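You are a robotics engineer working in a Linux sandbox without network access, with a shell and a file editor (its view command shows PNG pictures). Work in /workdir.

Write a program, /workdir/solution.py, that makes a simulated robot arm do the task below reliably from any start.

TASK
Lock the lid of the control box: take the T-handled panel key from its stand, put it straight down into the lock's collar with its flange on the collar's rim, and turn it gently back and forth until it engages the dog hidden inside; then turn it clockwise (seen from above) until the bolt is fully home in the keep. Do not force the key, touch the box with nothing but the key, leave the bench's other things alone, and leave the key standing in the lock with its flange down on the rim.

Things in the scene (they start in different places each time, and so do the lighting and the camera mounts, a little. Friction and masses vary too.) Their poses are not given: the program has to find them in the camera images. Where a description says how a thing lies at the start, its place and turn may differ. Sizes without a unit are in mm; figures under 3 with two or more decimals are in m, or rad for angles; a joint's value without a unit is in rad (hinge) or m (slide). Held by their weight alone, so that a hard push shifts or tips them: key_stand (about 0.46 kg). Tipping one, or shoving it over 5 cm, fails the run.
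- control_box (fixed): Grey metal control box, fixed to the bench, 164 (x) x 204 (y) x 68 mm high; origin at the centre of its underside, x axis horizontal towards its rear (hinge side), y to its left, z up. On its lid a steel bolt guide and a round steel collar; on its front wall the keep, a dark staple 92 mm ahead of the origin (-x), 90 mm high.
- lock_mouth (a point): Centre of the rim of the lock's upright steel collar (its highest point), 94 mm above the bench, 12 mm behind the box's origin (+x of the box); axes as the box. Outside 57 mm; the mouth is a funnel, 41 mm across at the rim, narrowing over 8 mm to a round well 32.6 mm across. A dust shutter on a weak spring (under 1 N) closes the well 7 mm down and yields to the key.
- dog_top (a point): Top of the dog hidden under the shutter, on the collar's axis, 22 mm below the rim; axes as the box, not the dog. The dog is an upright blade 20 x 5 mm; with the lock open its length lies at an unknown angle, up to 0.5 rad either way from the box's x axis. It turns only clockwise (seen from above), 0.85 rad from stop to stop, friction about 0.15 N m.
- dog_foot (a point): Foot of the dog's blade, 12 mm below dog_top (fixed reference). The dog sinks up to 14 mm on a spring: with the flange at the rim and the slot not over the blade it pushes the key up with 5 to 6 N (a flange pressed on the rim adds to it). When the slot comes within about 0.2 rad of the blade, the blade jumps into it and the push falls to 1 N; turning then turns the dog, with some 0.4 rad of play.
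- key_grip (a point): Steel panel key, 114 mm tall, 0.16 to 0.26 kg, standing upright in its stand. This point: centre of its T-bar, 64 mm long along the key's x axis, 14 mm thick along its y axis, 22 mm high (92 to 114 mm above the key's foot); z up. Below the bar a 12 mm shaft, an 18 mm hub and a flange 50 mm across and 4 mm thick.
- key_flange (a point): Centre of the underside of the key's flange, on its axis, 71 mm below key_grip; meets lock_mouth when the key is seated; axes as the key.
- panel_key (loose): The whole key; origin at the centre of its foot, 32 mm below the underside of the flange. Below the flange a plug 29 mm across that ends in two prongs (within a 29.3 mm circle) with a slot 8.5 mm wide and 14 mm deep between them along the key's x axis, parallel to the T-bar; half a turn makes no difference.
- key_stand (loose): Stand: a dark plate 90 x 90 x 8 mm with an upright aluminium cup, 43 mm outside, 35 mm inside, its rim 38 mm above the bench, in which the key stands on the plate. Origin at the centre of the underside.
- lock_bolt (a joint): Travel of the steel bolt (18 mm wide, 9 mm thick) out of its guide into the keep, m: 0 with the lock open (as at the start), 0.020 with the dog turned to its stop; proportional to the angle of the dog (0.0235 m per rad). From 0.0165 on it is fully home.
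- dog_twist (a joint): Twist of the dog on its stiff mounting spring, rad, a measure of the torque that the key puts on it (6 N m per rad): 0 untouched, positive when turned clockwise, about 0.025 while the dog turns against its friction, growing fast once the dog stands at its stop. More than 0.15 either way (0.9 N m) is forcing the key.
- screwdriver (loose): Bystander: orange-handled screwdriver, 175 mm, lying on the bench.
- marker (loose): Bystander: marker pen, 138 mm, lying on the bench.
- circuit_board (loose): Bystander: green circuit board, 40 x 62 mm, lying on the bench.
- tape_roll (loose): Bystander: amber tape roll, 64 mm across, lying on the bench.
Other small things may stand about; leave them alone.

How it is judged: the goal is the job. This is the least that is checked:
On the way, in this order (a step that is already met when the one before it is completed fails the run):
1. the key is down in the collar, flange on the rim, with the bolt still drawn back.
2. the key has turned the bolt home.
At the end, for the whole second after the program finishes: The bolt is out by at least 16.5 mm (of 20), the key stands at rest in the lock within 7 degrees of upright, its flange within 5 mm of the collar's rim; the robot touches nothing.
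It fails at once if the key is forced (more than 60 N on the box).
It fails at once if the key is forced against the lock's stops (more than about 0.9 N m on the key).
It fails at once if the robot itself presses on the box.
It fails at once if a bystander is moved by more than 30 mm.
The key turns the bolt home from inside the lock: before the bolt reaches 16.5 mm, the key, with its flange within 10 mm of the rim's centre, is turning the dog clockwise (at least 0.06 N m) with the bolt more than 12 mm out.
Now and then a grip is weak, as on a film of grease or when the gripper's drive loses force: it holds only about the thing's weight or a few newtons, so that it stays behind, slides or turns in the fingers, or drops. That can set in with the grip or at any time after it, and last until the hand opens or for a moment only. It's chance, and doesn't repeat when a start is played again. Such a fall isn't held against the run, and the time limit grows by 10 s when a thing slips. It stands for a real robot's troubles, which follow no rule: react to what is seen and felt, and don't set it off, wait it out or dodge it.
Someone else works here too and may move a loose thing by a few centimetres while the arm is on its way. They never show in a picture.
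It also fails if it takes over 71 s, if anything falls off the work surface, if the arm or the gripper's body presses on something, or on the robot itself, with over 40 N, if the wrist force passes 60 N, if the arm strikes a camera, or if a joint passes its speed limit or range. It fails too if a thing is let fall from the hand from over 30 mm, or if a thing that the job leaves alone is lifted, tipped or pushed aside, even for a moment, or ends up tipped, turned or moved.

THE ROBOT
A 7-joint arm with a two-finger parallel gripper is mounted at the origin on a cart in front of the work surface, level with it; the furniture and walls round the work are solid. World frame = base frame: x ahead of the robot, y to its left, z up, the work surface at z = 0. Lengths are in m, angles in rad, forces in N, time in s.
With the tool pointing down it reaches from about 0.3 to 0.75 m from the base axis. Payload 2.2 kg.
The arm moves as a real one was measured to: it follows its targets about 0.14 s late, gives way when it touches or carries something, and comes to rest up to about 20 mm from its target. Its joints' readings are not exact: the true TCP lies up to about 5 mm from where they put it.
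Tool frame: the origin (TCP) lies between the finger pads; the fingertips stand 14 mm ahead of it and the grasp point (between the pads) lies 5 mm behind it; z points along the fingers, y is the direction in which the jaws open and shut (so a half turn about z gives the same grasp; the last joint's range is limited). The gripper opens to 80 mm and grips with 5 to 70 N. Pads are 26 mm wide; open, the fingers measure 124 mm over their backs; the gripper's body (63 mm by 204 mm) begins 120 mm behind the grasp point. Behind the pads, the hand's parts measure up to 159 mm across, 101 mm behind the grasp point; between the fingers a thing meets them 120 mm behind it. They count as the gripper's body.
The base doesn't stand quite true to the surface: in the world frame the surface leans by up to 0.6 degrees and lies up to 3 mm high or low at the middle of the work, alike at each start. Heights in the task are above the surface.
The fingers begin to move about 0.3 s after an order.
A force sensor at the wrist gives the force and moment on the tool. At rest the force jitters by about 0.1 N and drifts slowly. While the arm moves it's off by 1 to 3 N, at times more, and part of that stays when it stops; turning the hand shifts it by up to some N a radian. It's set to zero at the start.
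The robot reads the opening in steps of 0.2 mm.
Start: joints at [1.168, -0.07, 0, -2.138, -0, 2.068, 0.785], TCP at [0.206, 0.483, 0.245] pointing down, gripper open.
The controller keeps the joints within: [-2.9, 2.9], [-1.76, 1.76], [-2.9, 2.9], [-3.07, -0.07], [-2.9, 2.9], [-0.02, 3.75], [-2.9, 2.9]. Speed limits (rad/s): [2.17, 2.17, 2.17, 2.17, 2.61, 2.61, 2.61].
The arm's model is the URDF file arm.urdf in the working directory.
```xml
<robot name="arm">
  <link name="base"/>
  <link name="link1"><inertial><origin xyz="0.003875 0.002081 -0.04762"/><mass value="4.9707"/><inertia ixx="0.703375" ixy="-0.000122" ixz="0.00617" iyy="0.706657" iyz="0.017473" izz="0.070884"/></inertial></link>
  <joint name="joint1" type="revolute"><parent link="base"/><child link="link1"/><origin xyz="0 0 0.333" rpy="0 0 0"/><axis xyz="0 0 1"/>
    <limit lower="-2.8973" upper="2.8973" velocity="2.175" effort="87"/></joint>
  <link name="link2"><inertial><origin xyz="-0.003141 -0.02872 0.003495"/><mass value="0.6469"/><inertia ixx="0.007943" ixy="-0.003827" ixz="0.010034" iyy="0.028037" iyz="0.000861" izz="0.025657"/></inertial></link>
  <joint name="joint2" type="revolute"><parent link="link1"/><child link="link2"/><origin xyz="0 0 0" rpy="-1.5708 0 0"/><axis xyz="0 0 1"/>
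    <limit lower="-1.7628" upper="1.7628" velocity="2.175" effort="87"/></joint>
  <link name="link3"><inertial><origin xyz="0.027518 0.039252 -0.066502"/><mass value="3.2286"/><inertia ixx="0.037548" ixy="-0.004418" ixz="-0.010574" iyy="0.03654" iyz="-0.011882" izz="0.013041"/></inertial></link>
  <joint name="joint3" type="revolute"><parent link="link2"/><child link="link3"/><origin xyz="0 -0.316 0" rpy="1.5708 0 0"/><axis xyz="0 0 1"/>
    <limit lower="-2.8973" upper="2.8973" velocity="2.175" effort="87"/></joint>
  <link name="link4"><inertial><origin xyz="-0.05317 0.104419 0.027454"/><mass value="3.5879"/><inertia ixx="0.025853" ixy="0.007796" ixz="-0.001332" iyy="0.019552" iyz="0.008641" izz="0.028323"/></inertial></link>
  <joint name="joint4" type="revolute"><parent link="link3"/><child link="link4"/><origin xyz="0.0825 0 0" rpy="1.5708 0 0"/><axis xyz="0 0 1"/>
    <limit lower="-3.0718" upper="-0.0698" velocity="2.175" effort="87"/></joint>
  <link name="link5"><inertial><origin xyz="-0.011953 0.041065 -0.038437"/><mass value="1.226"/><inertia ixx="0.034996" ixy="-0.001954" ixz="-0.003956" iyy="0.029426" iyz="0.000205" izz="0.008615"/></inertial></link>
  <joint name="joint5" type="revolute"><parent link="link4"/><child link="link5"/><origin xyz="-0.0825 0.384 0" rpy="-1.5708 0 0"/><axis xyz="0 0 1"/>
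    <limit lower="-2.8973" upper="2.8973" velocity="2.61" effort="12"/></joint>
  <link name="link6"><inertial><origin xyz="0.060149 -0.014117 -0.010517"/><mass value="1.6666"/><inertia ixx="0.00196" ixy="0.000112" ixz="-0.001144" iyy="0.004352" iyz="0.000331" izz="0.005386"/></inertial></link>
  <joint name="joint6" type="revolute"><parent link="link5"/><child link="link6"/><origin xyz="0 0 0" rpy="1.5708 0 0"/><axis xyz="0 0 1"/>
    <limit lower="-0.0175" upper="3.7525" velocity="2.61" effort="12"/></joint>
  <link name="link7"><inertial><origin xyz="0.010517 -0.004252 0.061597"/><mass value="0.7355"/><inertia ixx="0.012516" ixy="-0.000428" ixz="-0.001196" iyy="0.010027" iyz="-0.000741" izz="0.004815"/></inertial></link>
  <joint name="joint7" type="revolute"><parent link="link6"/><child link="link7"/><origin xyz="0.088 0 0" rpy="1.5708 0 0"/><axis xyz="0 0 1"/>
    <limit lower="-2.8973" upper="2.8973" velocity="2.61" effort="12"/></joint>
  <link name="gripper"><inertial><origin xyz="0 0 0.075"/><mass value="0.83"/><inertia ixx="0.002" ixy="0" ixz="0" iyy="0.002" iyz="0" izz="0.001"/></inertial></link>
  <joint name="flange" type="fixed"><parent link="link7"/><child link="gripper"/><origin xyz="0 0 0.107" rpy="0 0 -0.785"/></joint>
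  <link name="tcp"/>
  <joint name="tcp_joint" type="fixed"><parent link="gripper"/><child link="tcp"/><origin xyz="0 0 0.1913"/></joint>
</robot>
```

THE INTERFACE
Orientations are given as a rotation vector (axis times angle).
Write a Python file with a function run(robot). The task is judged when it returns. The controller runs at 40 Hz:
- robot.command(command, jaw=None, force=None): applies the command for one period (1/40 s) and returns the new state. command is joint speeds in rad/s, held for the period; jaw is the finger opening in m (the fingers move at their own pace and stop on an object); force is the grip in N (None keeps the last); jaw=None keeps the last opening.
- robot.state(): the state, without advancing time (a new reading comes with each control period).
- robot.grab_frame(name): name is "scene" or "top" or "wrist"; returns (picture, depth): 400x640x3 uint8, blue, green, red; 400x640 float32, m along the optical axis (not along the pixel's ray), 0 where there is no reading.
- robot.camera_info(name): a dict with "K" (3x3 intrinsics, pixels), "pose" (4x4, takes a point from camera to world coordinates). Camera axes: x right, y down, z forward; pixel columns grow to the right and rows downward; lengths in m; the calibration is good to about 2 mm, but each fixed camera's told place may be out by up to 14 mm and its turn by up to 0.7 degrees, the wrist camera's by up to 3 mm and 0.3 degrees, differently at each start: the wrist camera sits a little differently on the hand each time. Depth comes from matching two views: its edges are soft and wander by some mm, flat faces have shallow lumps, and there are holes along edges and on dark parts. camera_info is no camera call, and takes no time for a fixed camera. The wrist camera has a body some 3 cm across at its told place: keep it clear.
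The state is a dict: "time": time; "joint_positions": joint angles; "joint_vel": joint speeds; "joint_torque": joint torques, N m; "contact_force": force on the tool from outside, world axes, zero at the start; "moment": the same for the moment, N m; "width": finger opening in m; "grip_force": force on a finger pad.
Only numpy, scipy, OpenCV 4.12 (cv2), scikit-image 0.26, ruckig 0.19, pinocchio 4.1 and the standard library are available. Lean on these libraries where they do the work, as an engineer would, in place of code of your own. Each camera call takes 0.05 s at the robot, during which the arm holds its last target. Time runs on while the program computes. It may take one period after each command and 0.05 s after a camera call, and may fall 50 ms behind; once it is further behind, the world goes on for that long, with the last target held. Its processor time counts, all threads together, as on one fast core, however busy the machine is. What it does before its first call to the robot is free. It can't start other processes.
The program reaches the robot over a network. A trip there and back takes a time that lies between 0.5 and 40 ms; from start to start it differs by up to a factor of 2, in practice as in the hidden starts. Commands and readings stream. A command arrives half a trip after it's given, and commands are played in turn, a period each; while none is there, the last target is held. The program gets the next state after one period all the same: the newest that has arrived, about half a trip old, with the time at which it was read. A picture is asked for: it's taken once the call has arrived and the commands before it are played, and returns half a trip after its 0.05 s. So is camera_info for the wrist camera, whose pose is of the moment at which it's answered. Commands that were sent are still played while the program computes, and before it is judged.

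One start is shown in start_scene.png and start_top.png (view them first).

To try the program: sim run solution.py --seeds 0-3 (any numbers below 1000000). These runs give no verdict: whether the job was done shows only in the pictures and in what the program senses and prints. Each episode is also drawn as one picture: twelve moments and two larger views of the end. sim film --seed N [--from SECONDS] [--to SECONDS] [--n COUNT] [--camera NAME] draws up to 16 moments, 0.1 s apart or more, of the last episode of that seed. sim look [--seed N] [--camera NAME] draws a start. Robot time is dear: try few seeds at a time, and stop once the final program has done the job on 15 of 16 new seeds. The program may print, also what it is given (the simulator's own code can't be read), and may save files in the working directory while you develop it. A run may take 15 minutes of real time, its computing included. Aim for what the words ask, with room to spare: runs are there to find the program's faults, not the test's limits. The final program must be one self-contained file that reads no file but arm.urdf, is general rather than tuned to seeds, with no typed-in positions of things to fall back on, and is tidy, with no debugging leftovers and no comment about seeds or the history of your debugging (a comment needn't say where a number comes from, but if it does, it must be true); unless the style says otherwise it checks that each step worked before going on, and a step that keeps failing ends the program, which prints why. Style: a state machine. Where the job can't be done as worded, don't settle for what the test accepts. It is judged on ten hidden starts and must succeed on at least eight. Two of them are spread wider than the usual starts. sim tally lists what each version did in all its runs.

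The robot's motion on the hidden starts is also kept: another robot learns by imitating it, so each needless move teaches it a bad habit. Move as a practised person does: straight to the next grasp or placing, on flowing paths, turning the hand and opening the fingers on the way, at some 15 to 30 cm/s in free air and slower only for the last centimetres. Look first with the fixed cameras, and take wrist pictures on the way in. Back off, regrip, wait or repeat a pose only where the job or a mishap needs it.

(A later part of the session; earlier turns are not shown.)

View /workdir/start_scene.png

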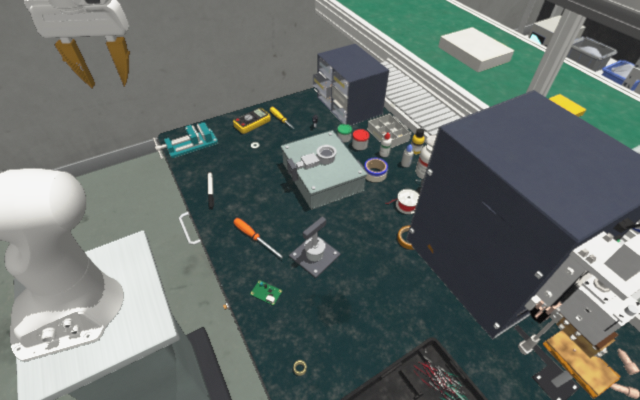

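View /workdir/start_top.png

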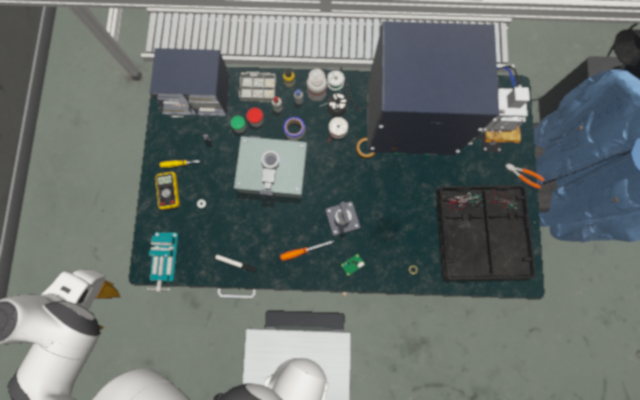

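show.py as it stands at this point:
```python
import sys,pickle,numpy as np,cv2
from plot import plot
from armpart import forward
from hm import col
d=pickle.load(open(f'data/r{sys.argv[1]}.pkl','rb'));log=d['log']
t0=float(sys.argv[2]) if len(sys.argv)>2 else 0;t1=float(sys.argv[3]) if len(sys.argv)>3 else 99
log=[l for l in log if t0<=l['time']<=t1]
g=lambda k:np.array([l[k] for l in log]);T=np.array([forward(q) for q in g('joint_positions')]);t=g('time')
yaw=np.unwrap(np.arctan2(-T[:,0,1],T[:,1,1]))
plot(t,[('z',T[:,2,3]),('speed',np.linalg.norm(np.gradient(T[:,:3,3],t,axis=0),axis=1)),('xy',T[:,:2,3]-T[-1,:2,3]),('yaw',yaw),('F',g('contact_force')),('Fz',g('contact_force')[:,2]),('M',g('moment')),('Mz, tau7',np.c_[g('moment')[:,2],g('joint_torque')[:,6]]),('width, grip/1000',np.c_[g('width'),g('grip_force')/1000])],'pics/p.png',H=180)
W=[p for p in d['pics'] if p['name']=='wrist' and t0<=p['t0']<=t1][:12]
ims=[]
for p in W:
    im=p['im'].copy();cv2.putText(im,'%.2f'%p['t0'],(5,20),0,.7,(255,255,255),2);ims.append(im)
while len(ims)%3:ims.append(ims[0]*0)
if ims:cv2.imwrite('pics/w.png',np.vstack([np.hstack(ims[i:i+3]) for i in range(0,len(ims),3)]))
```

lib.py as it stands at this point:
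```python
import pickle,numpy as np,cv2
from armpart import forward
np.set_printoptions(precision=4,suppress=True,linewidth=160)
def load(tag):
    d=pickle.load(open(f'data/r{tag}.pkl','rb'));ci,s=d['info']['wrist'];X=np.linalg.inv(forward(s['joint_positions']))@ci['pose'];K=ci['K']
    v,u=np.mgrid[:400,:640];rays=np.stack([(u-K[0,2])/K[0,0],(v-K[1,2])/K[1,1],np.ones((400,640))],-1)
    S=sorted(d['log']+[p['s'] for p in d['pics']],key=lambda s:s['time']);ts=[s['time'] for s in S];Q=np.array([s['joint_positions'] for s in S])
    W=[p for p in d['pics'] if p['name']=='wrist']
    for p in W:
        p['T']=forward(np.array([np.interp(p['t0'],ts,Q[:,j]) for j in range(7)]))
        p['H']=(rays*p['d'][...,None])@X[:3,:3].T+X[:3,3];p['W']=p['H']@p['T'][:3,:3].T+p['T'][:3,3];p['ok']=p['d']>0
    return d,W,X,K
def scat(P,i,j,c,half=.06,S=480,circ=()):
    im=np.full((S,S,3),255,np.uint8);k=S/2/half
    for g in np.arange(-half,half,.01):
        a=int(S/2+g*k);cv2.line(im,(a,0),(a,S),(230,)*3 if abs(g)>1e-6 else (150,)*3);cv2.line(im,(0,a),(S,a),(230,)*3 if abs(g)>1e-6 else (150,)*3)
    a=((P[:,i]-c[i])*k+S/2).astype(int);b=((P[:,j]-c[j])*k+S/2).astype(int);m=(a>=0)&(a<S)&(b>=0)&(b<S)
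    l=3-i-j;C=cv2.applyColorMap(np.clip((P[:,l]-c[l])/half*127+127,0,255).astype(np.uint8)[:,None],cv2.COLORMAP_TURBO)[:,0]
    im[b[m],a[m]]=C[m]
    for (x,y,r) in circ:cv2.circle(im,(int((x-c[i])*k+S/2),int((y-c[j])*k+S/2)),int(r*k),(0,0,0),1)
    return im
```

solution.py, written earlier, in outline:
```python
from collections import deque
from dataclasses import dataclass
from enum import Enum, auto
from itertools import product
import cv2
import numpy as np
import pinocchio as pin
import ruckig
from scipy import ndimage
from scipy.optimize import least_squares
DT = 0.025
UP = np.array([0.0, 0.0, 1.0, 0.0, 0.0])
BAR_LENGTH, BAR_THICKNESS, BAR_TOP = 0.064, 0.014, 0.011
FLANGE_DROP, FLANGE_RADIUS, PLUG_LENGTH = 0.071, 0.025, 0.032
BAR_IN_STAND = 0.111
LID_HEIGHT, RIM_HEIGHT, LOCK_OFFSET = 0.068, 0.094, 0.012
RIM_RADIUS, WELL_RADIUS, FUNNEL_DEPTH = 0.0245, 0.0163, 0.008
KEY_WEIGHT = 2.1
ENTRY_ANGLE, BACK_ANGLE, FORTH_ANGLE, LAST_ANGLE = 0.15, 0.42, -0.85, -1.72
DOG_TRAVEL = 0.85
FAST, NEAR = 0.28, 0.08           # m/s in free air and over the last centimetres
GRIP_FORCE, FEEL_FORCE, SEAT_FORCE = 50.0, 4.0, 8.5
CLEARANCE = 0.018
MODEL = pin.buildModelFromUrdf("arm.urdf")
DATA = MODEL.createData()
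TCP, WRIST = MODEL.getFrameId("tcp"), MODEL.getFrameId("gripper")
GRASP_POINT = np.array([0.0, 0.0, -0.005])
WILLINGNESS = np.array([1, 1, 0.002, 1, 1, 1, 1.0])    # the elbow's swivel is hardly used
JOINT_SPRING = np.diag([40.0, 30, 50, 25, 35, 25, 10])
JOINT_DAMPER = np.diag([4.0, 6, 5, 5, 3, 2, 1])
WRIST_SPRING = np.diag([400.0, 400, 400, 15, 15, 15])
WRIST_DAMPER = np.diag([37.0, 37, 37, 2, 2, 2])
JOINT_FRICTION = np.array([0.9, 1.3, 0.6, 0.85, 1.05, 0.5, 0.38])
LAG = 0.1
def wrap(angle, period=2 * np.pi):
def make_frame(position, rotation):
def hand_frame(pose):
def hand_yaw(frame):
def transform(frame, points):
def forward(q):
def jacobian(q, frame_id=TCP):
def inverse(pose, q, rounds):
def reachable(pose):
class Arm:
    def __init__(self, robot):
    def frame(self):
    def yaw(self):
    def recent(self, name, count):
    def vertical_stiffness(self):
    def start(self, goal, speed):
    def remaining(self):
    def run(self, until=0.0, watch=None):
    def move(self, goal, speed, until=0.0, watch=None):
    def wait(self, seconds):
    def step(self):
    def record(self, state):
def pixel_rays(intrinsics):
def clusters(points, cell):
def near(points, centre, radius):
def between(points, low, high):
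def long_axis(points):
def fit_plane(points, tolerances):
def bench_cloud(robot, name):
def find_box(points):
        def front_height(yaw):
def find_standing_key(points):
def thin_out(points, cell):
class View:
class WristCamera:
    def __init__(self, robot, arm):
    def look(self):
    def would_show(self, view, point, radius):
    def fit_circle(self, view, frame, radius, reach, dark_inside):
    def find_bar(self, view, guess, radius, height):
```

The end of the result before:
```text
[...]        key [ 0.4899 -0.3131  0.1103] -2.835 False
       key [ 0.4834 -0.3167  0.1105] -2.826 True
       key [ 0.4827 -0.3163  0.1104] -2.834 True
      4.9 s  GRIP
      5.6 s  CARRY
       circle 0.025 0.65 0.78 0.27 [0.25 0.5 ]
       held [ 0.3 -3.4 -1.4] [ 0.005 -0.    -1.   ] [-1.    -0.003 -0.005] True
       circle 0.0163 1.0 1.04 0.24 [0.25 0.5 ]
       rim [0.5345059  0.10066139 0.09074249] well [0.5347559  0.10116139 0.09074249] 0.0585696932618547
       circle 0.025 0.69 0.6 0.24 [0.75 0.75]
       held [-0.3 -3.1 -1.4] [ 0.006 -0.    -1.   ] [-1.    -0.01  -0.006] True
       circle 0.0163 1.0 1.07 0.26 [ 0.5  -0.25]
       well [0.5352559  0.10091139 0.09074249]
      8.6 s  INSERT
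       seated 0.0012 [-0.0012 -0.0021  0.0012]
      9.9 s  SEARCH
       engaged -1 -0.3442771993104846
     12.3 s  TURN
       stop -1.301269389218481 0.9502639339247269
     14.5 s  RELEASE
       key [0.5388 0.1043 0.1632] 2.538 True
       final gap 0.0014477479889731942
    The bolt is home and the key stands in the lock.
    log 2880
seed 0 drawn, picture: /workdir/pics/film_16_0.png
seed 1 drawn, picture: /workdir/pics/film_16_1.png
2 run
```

```bash
cd /workdir; python3 show.py 2883 4 10; cp pics/p.png pics/p0.png; cp pics/w.png pics/w0.png; python3 show.py 2880 2
```

View /workdir/pics/p0.png

View /workdir/pics/w0.png

View /workdir/pics/p.png

View /workdir/pics/w.png

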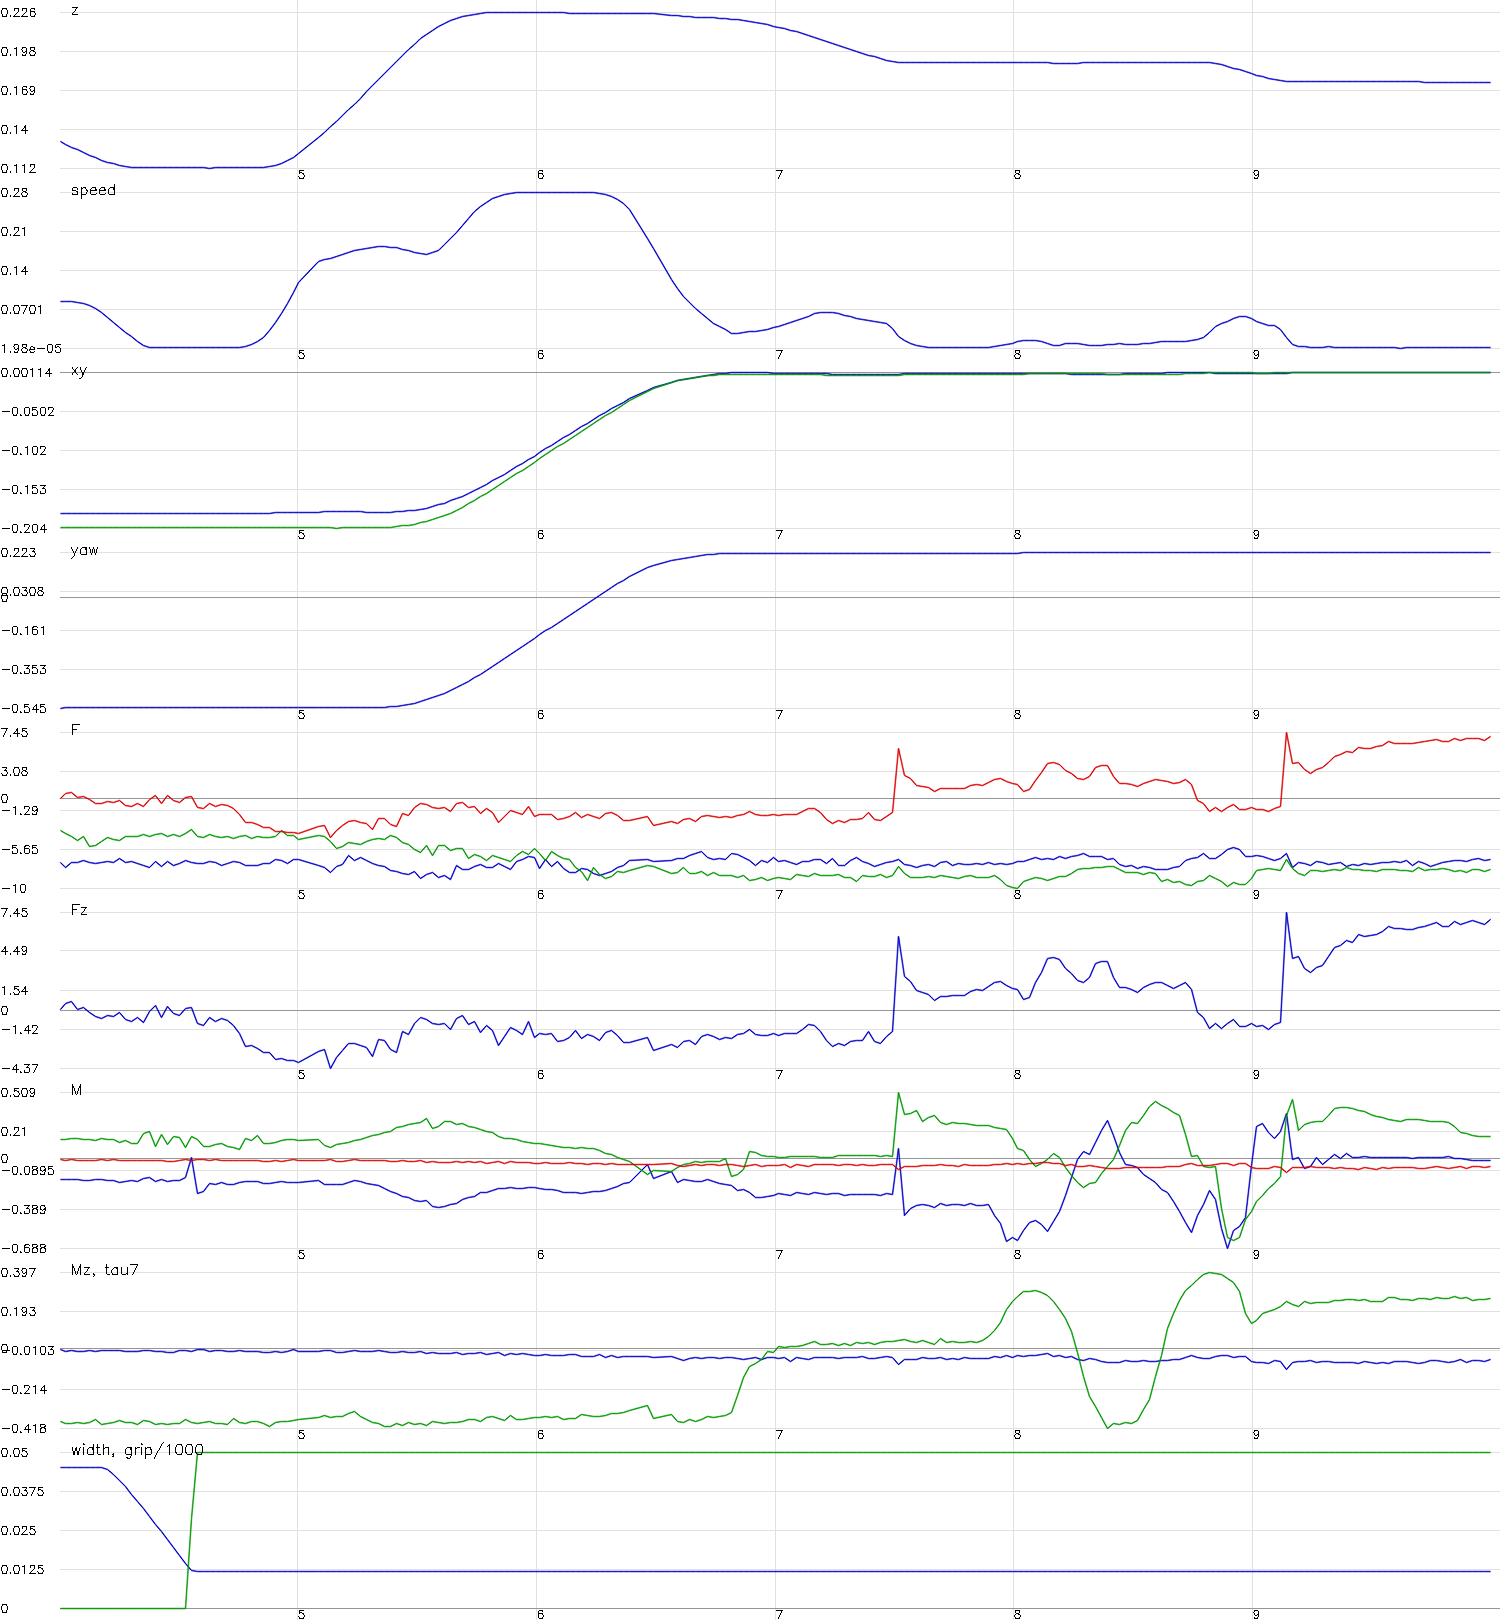

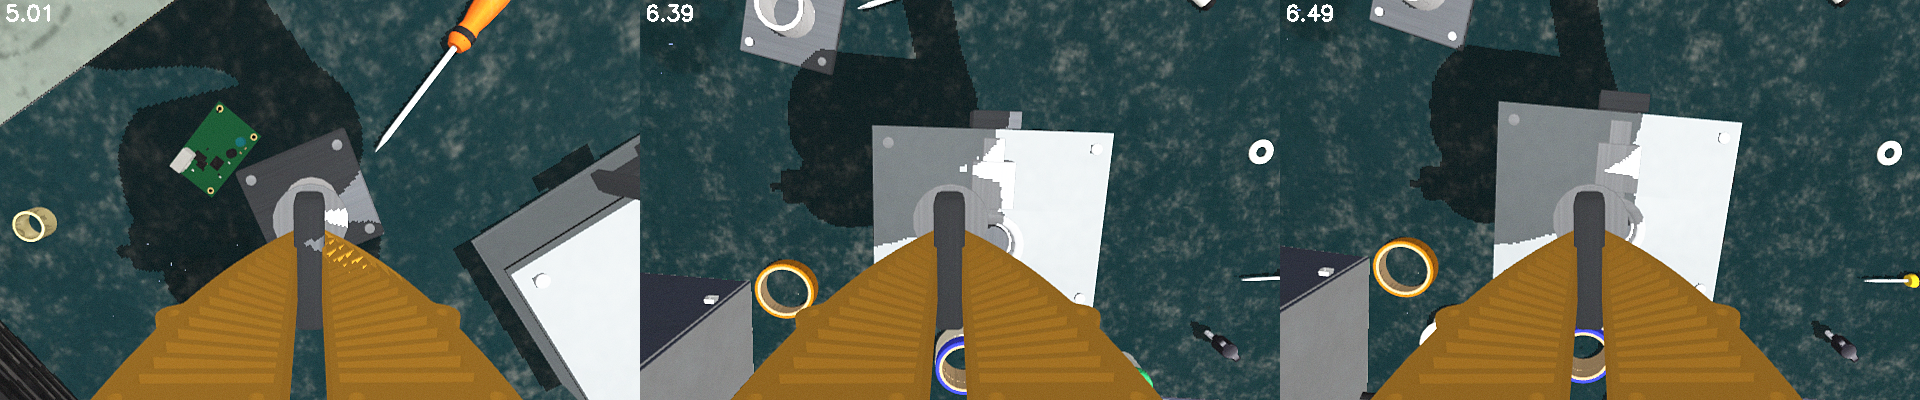

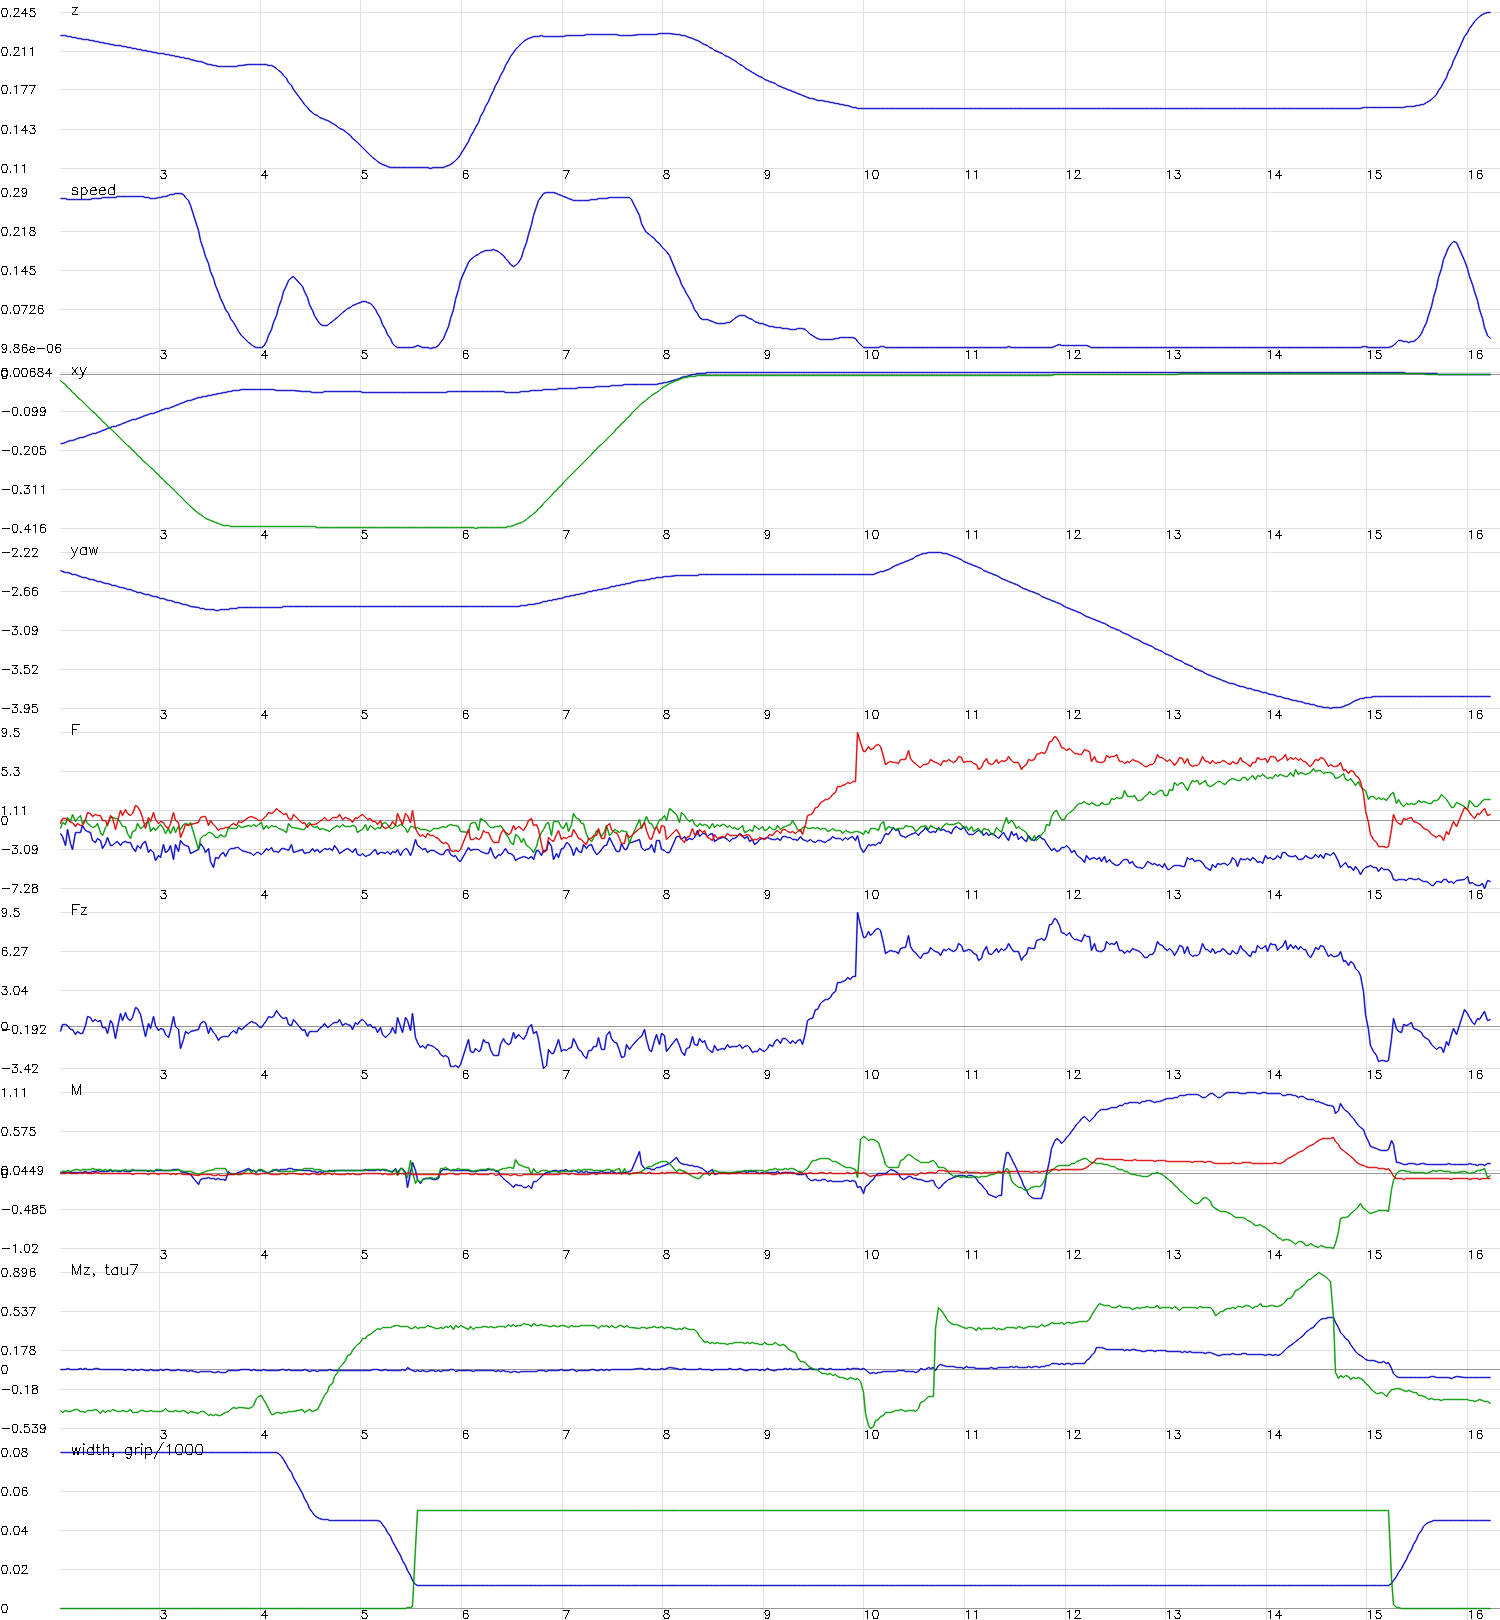

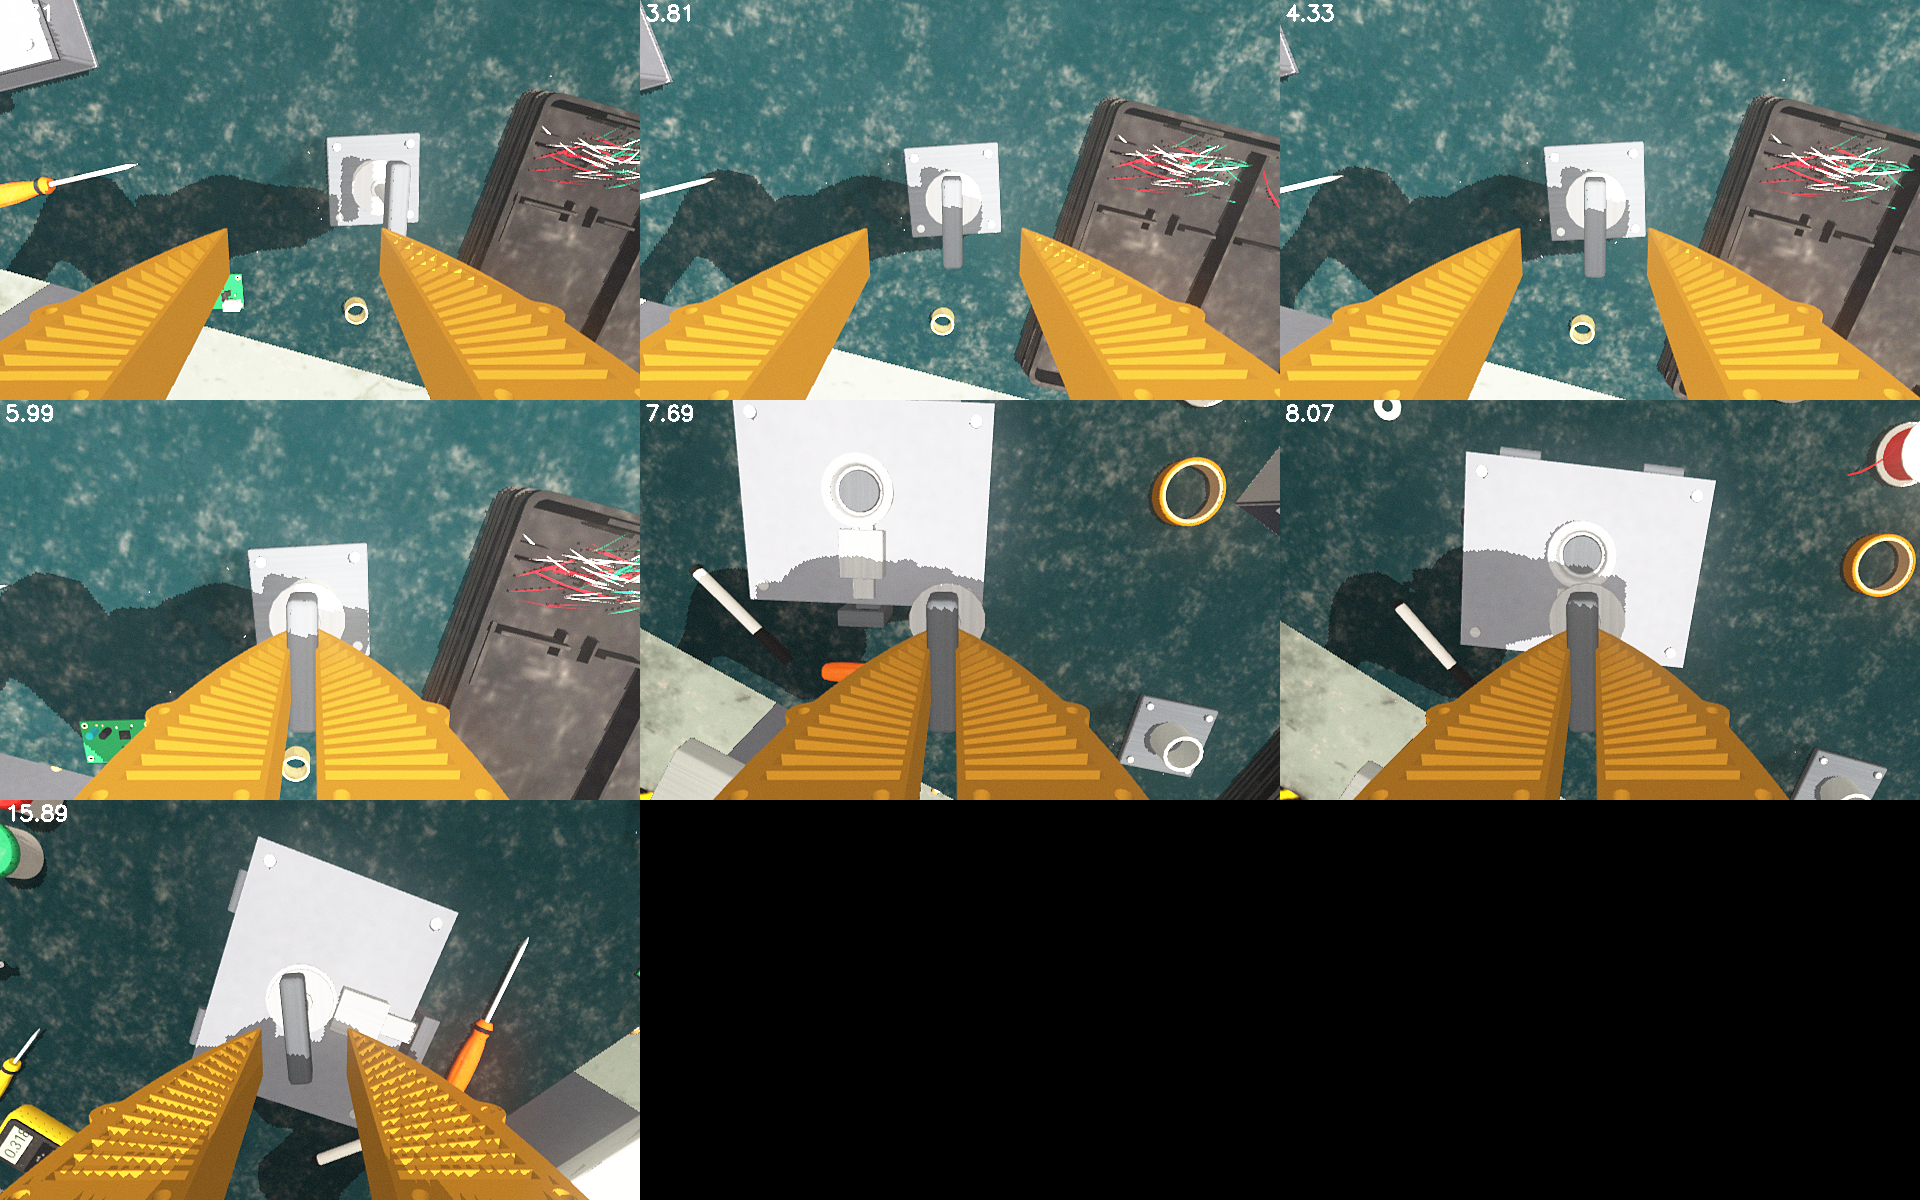

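```bash
cd /workdir; cat > a9.py <<'E'
from lib import *
import solution as S
d=pickle.load(open('data/r2883.pkl','rb'))
for l in d['log']:
    if 7.4<l['time']<10.5 and round(l['time']/.025)%3==0:
        T=forward(l['joint_positions']);print('%.2f'%l['time'],(T@[-.0022,0,.103,1])[:3]*1e3,T[:2,2],l['contact_force'].round(1),l['moment'].round(2))
import glob
ims=[]
for i in range(12):
    d=pickle.load(open(f'data/start{i}.pkl','rb'));im,dep,ci=d['wrist'];X=np.linalg.inv(forward(d['s']['joint_positions']))@ci['pose']
    H=S.transform(X,(S.pixel_rays(ci['K'])*dep[...,None])[(dep>0)&(dep<.22)])
    if i==0:cv2.imwrite('pics/z.png',np.hstack([scat(H,0,2,[0,0,-.02],S=600),scat(H,1,2,[0,0,-.02],S=600,half=.07),scat(H,0,1,[0,0,-.02],S=600,half=.07)]))
    B=H[(H[:,2]>-.03)&(H[:,2]<.005)];I=B[(abs(B[:,0])<.006)&(abs(B[:,1])<.047)];Fr=B[(abs(B[:,1])>.043)&(B[:,0]>.004)]
    print(i,X[:3,3],'y',(np.median(I[I[:,1]>0,1])+np.median(I[I[:,1]<0,1]))*500,(np.median(I[I[:,1]>0,1])-np.median(I[I[:,1]<0,1]))*1000,'x',np.median(Fr[:,0])*1e3,np.percentile(B[:,0],90)*1e3)
E
python3 a9.py
```

View /workdir/pics/z.png

```text
7.42 [631.3451  42.301   90.2485] [-0.028  -0.0034] [-7.6 -8.8 -2.3] [-0.28  0.02 -0.05]
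7.49 [631.575   42.3087  86.8614] [-0.0282 -0.0034] [-7.  -8.6 -1.6] [-0.28  0.02 -0.05]
7.57 [633.0312  42.6243  86.4255] [-0.0248 -0.0032] [-7.5 -8.8  2.2] [-0.39  0.34 -0.06]
7.64 [633.3366  42.6612  86.4867] [-0.024  -0.0031] [-7.4 -8.8  1.2] [-0.36  0.31 -0.06]
7.72 [633.338   42.6611  86.4865] [-0.024  -0.0031] [-7.1 -8.7  1.1] [-0.36  0.26 -0.06]
7.79 [633.3195  42.6595  86.4698] [-0.0241 -0.0031] [-7.3 -8.8  1.1] [-0.36  0.27 -0.05]
7.87 [633.3018  42.6597  86.4509] [-0.0241 -0.0031] [-7.4 -8.9  1.5] [-0.36  0.25 -0.05]
7.94 [633.2806  42.7601  86.4138] [-0.0241 -0.0031] [-7.3 -9.1  2.2] [-0.5   0.23 -0.05]
8.02 [633.2401  43.3314  86.4088] [-0.0242 -0.0032] [ -7.  -10.    1.5] [-0.63  0.07 -0.04]
8.09 [632.9762  44.2961  86.2296] [-0.0245 -0.0032] [-6.6 -8.8  2.1] [-0.47 -0.06 -0.04]
8.17 [632.8866  44.7761  85.7292] [-0.0241 -0.0032] [-6.8 -9.   4. ] [-0.48  0.04 -0.04]
8.24 [632.7043  44.3923  85.7075] [-0.0232 -0.0033] [-6.5 -8.4  2.8] [-0.15 -0.13 -0.05]
8.32 [632.5051  43.9859  85.8653] [-0.0226 -0.0034] [-6.5 -7.8  2.5] [ 0.03 -0.2  -0.05]
8.39 [632.5719  43.6366  85.9284] [-0.0225 -0.0034] [-6.8 -7.6  3.7] [ 0.29 -0.06 -0.07]
8.47 [632.9668  43.3717  86.2534] [-0.0218 -0.0033] [-7.7 -8.3  1.7] [-0.05  0.22 -0.07]
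8.54 [633.1995  43.1697  86.3909] [-0.0228 -0.0034] [-7.6 -8.5  1.7] [-0.12  0.33 -0.07]
8.62 [633.7204  43.2038  86.3319] [-0.0244 -0.0035] [-8.  -9.3  2.1] [-0.24  0.41 -0.07]
8.69 [634.5034  43.4823  86.2965] [-0.0249 -0.0036] [-7.6 -9.3  1.8] [-0.41  0.33 -0.06]
8.77 [634.6376  44.3986  86.1954] [-0.0248 -0.0036] [-6.6 -9.3 -0.2] [-0.44  0.02 -0.05]
8.84 [633.6439  45.6755  85.283 ] [-0.0265 -0.0038] [-6.7 -8.9 -1. ] [-0.31 -0.06 -0.05]
8.92 [632.9375  46.3094  82.0476] [-0.0254 -0.0037] [-5.5 -9.4 -0.7] [-0.55 -0.63 -0.05]
8.99 [632.9679  45.2532  77.938 ] [-0.0223 -0.004 ] [-6.5 -9.  -1. ] [-0.06 -0.41 -0.07]
9.07 [633.2995  44.9453  74.5762] [-0.0223 -0.004 ] [-6.7 -7.9 -1.5] [ 0.2  -0.23 -0.08]
9.14 [634.0523  45.0614  72.0118] [-0.0221 -0.004 ] [-6.2 -6.8  7.4] [ 0.34  0.33 -0.11]
9.22 [634.5686  45.157   72.0882] [-0.0208 -0.0039] [-7.3 -8.6  3.2] [-0.08  0.26 -0.07]
9.29 [634.5891  45.156   72.0478] [-0.0207 -0.0039] [-7.1 -8.2  3.4] [-0.05  0.28 -0.07]
9.37 [634.6813  45.1637  71.9289] [-0.0203 -0.0039] [-7.2 -8.1  4.9] [ 0.    0.39 -0.07]
9.44 [634.66    45.1615  71.8913] [-0.0204 -0.0039] [-7.5 -7.9  5.7] [ 0.    0.37 -0.08]
9.52 [634.6174  45.1589  71.8551] [-0.0204 -0.0039] [-7.3 -8.1  5.8] [ 0.    0.32 -0.08]
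9.59 [634.5845  45.1559  71.8265] [-0.0205 -0.0039] [-7.1 -8.   6.2] [ 0.01  0.29 -0.07]
9.67 [634.5819  45.1551  71.8253] [-0.0205 -0.0039] [-7.5 -8.1  6.1] [ 0.    0.3  -0.07]
9.74 [634.5757  45.1551  71.8067] [-0.0205 -0.0039] [-7.6 -7.9  6.5] [ 0.    0.28 -0.07]
9.82 [634.5677  45.1551  71.8022] [-0.0206 -0.0039] [-7.  -7.9  6.4] [ 0.01  0.27 -0.08]
9.89 [634.49    45.1491  71.7861] [-0.0208 -0.0039] [-7.  -8.2  6.7] [-0.01  0.19 -0.08]
9.97 [634.4678  45.1481  71.782 ] [-0.0208 -0.0039] [-7.  -8.2  6.5] [-0.02  0.17 -0.07]
10.04 [634.4638  45.148   71.7822] [-0.0208 -0.0039] [-7.  -8.1  7. ] [-0.02  0.15 -0.08]
10.12 [634.4638  45.1456  71.7819] [-0.0208 -0.0039] [-6.5 -8.2  6.9] [-0.02  0.16 -0.07]
10.19 [634.4653  45.146   71.7816] [-0.0208 -0.0039] [-6.5 -7.9  7. ] [-0.01  0.16 -0.07]
10.27 [634.4639  45.1477  71.782 ] [-0.0208 -0.0039] [-6.8 -7.8  6.7] [-0.02  0.16 -0.07]
10.34 [634.4635  45.1467  71.7813] [-0.0208 -0.0039] [-6.7 -8.1  6.8] [-0.02  0.16 -0.07]
10.42 [634.4646  45.1491  71.7825] [-0.0208 -0.0039] [-6.9 -8.2  7.1] [-0.01  0.15 -0.07]
10.49 [634.464   45.1499  71.782 ] [-0.0208 -0.0039] [-6.9 -8.3  6.7] [-0.01  0.17 -0.07]
0 [ 0.0688  0.0014 -0.1662] y -0.4962045982821912 79.21788247111641 x 9.074296278457915 10.176086823042551
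1 [ 0.0688  0.0014 -0.1662] y -3.5237899022787964 79.86658552725936 x 8.935571513746417 10.019097671115569
2 [ 0.0688  0.0014 -0.1662] y -1.073615023818541 79.4358380183316 x 8.233322668311665 9.262541049908679
3 [ 0.0688  0.0014 -0.1662] y -1.47038606374272 79.78334740286697 x 10.527787038316214 11.502192418155262
4 [ 0.0688  0.0014 -0.1662] y -1.4247793469715706 79.63301576919963 x 10.921479559210603 12.055490190370348
5 [ 0.0688  0.0014 -0.1662] y -0.6859899176067039 79.53984285468987 x 10.310532098405531 11.432131131225036
6 [ 0.0688  0.0014 -0.1662] y -0.7258082045336727 80.5261799768102 x 12.121857294304819 13.099797588229274
7 [ 0.0688  0.0014 -0.1662] y -2.1731763181809596 79.82916123975752 x 10.358628801687072 11.407868228953031
8 [ 0.0688  0.0014 -0.1662] y -2.5028810796326426 80.09539447928512 x 9.543179444821096 10.53137617085648
9 [ 0.0688  0.0014 -0.1662] y -3.501357212347917 79.75582243307313 x 8.56523497940883 9.724030580869908
10 [ 0.0688  0.0014 -0.1662] y -0.22856894160517421 80.07442843756952 x 10.348337728826026 11.45094705384404
11 [ 0.0688  0.0014 -0.1662] y -0.6150067906052076 79.82532508625326 x 7.705389206177853 8.729213309941603
```

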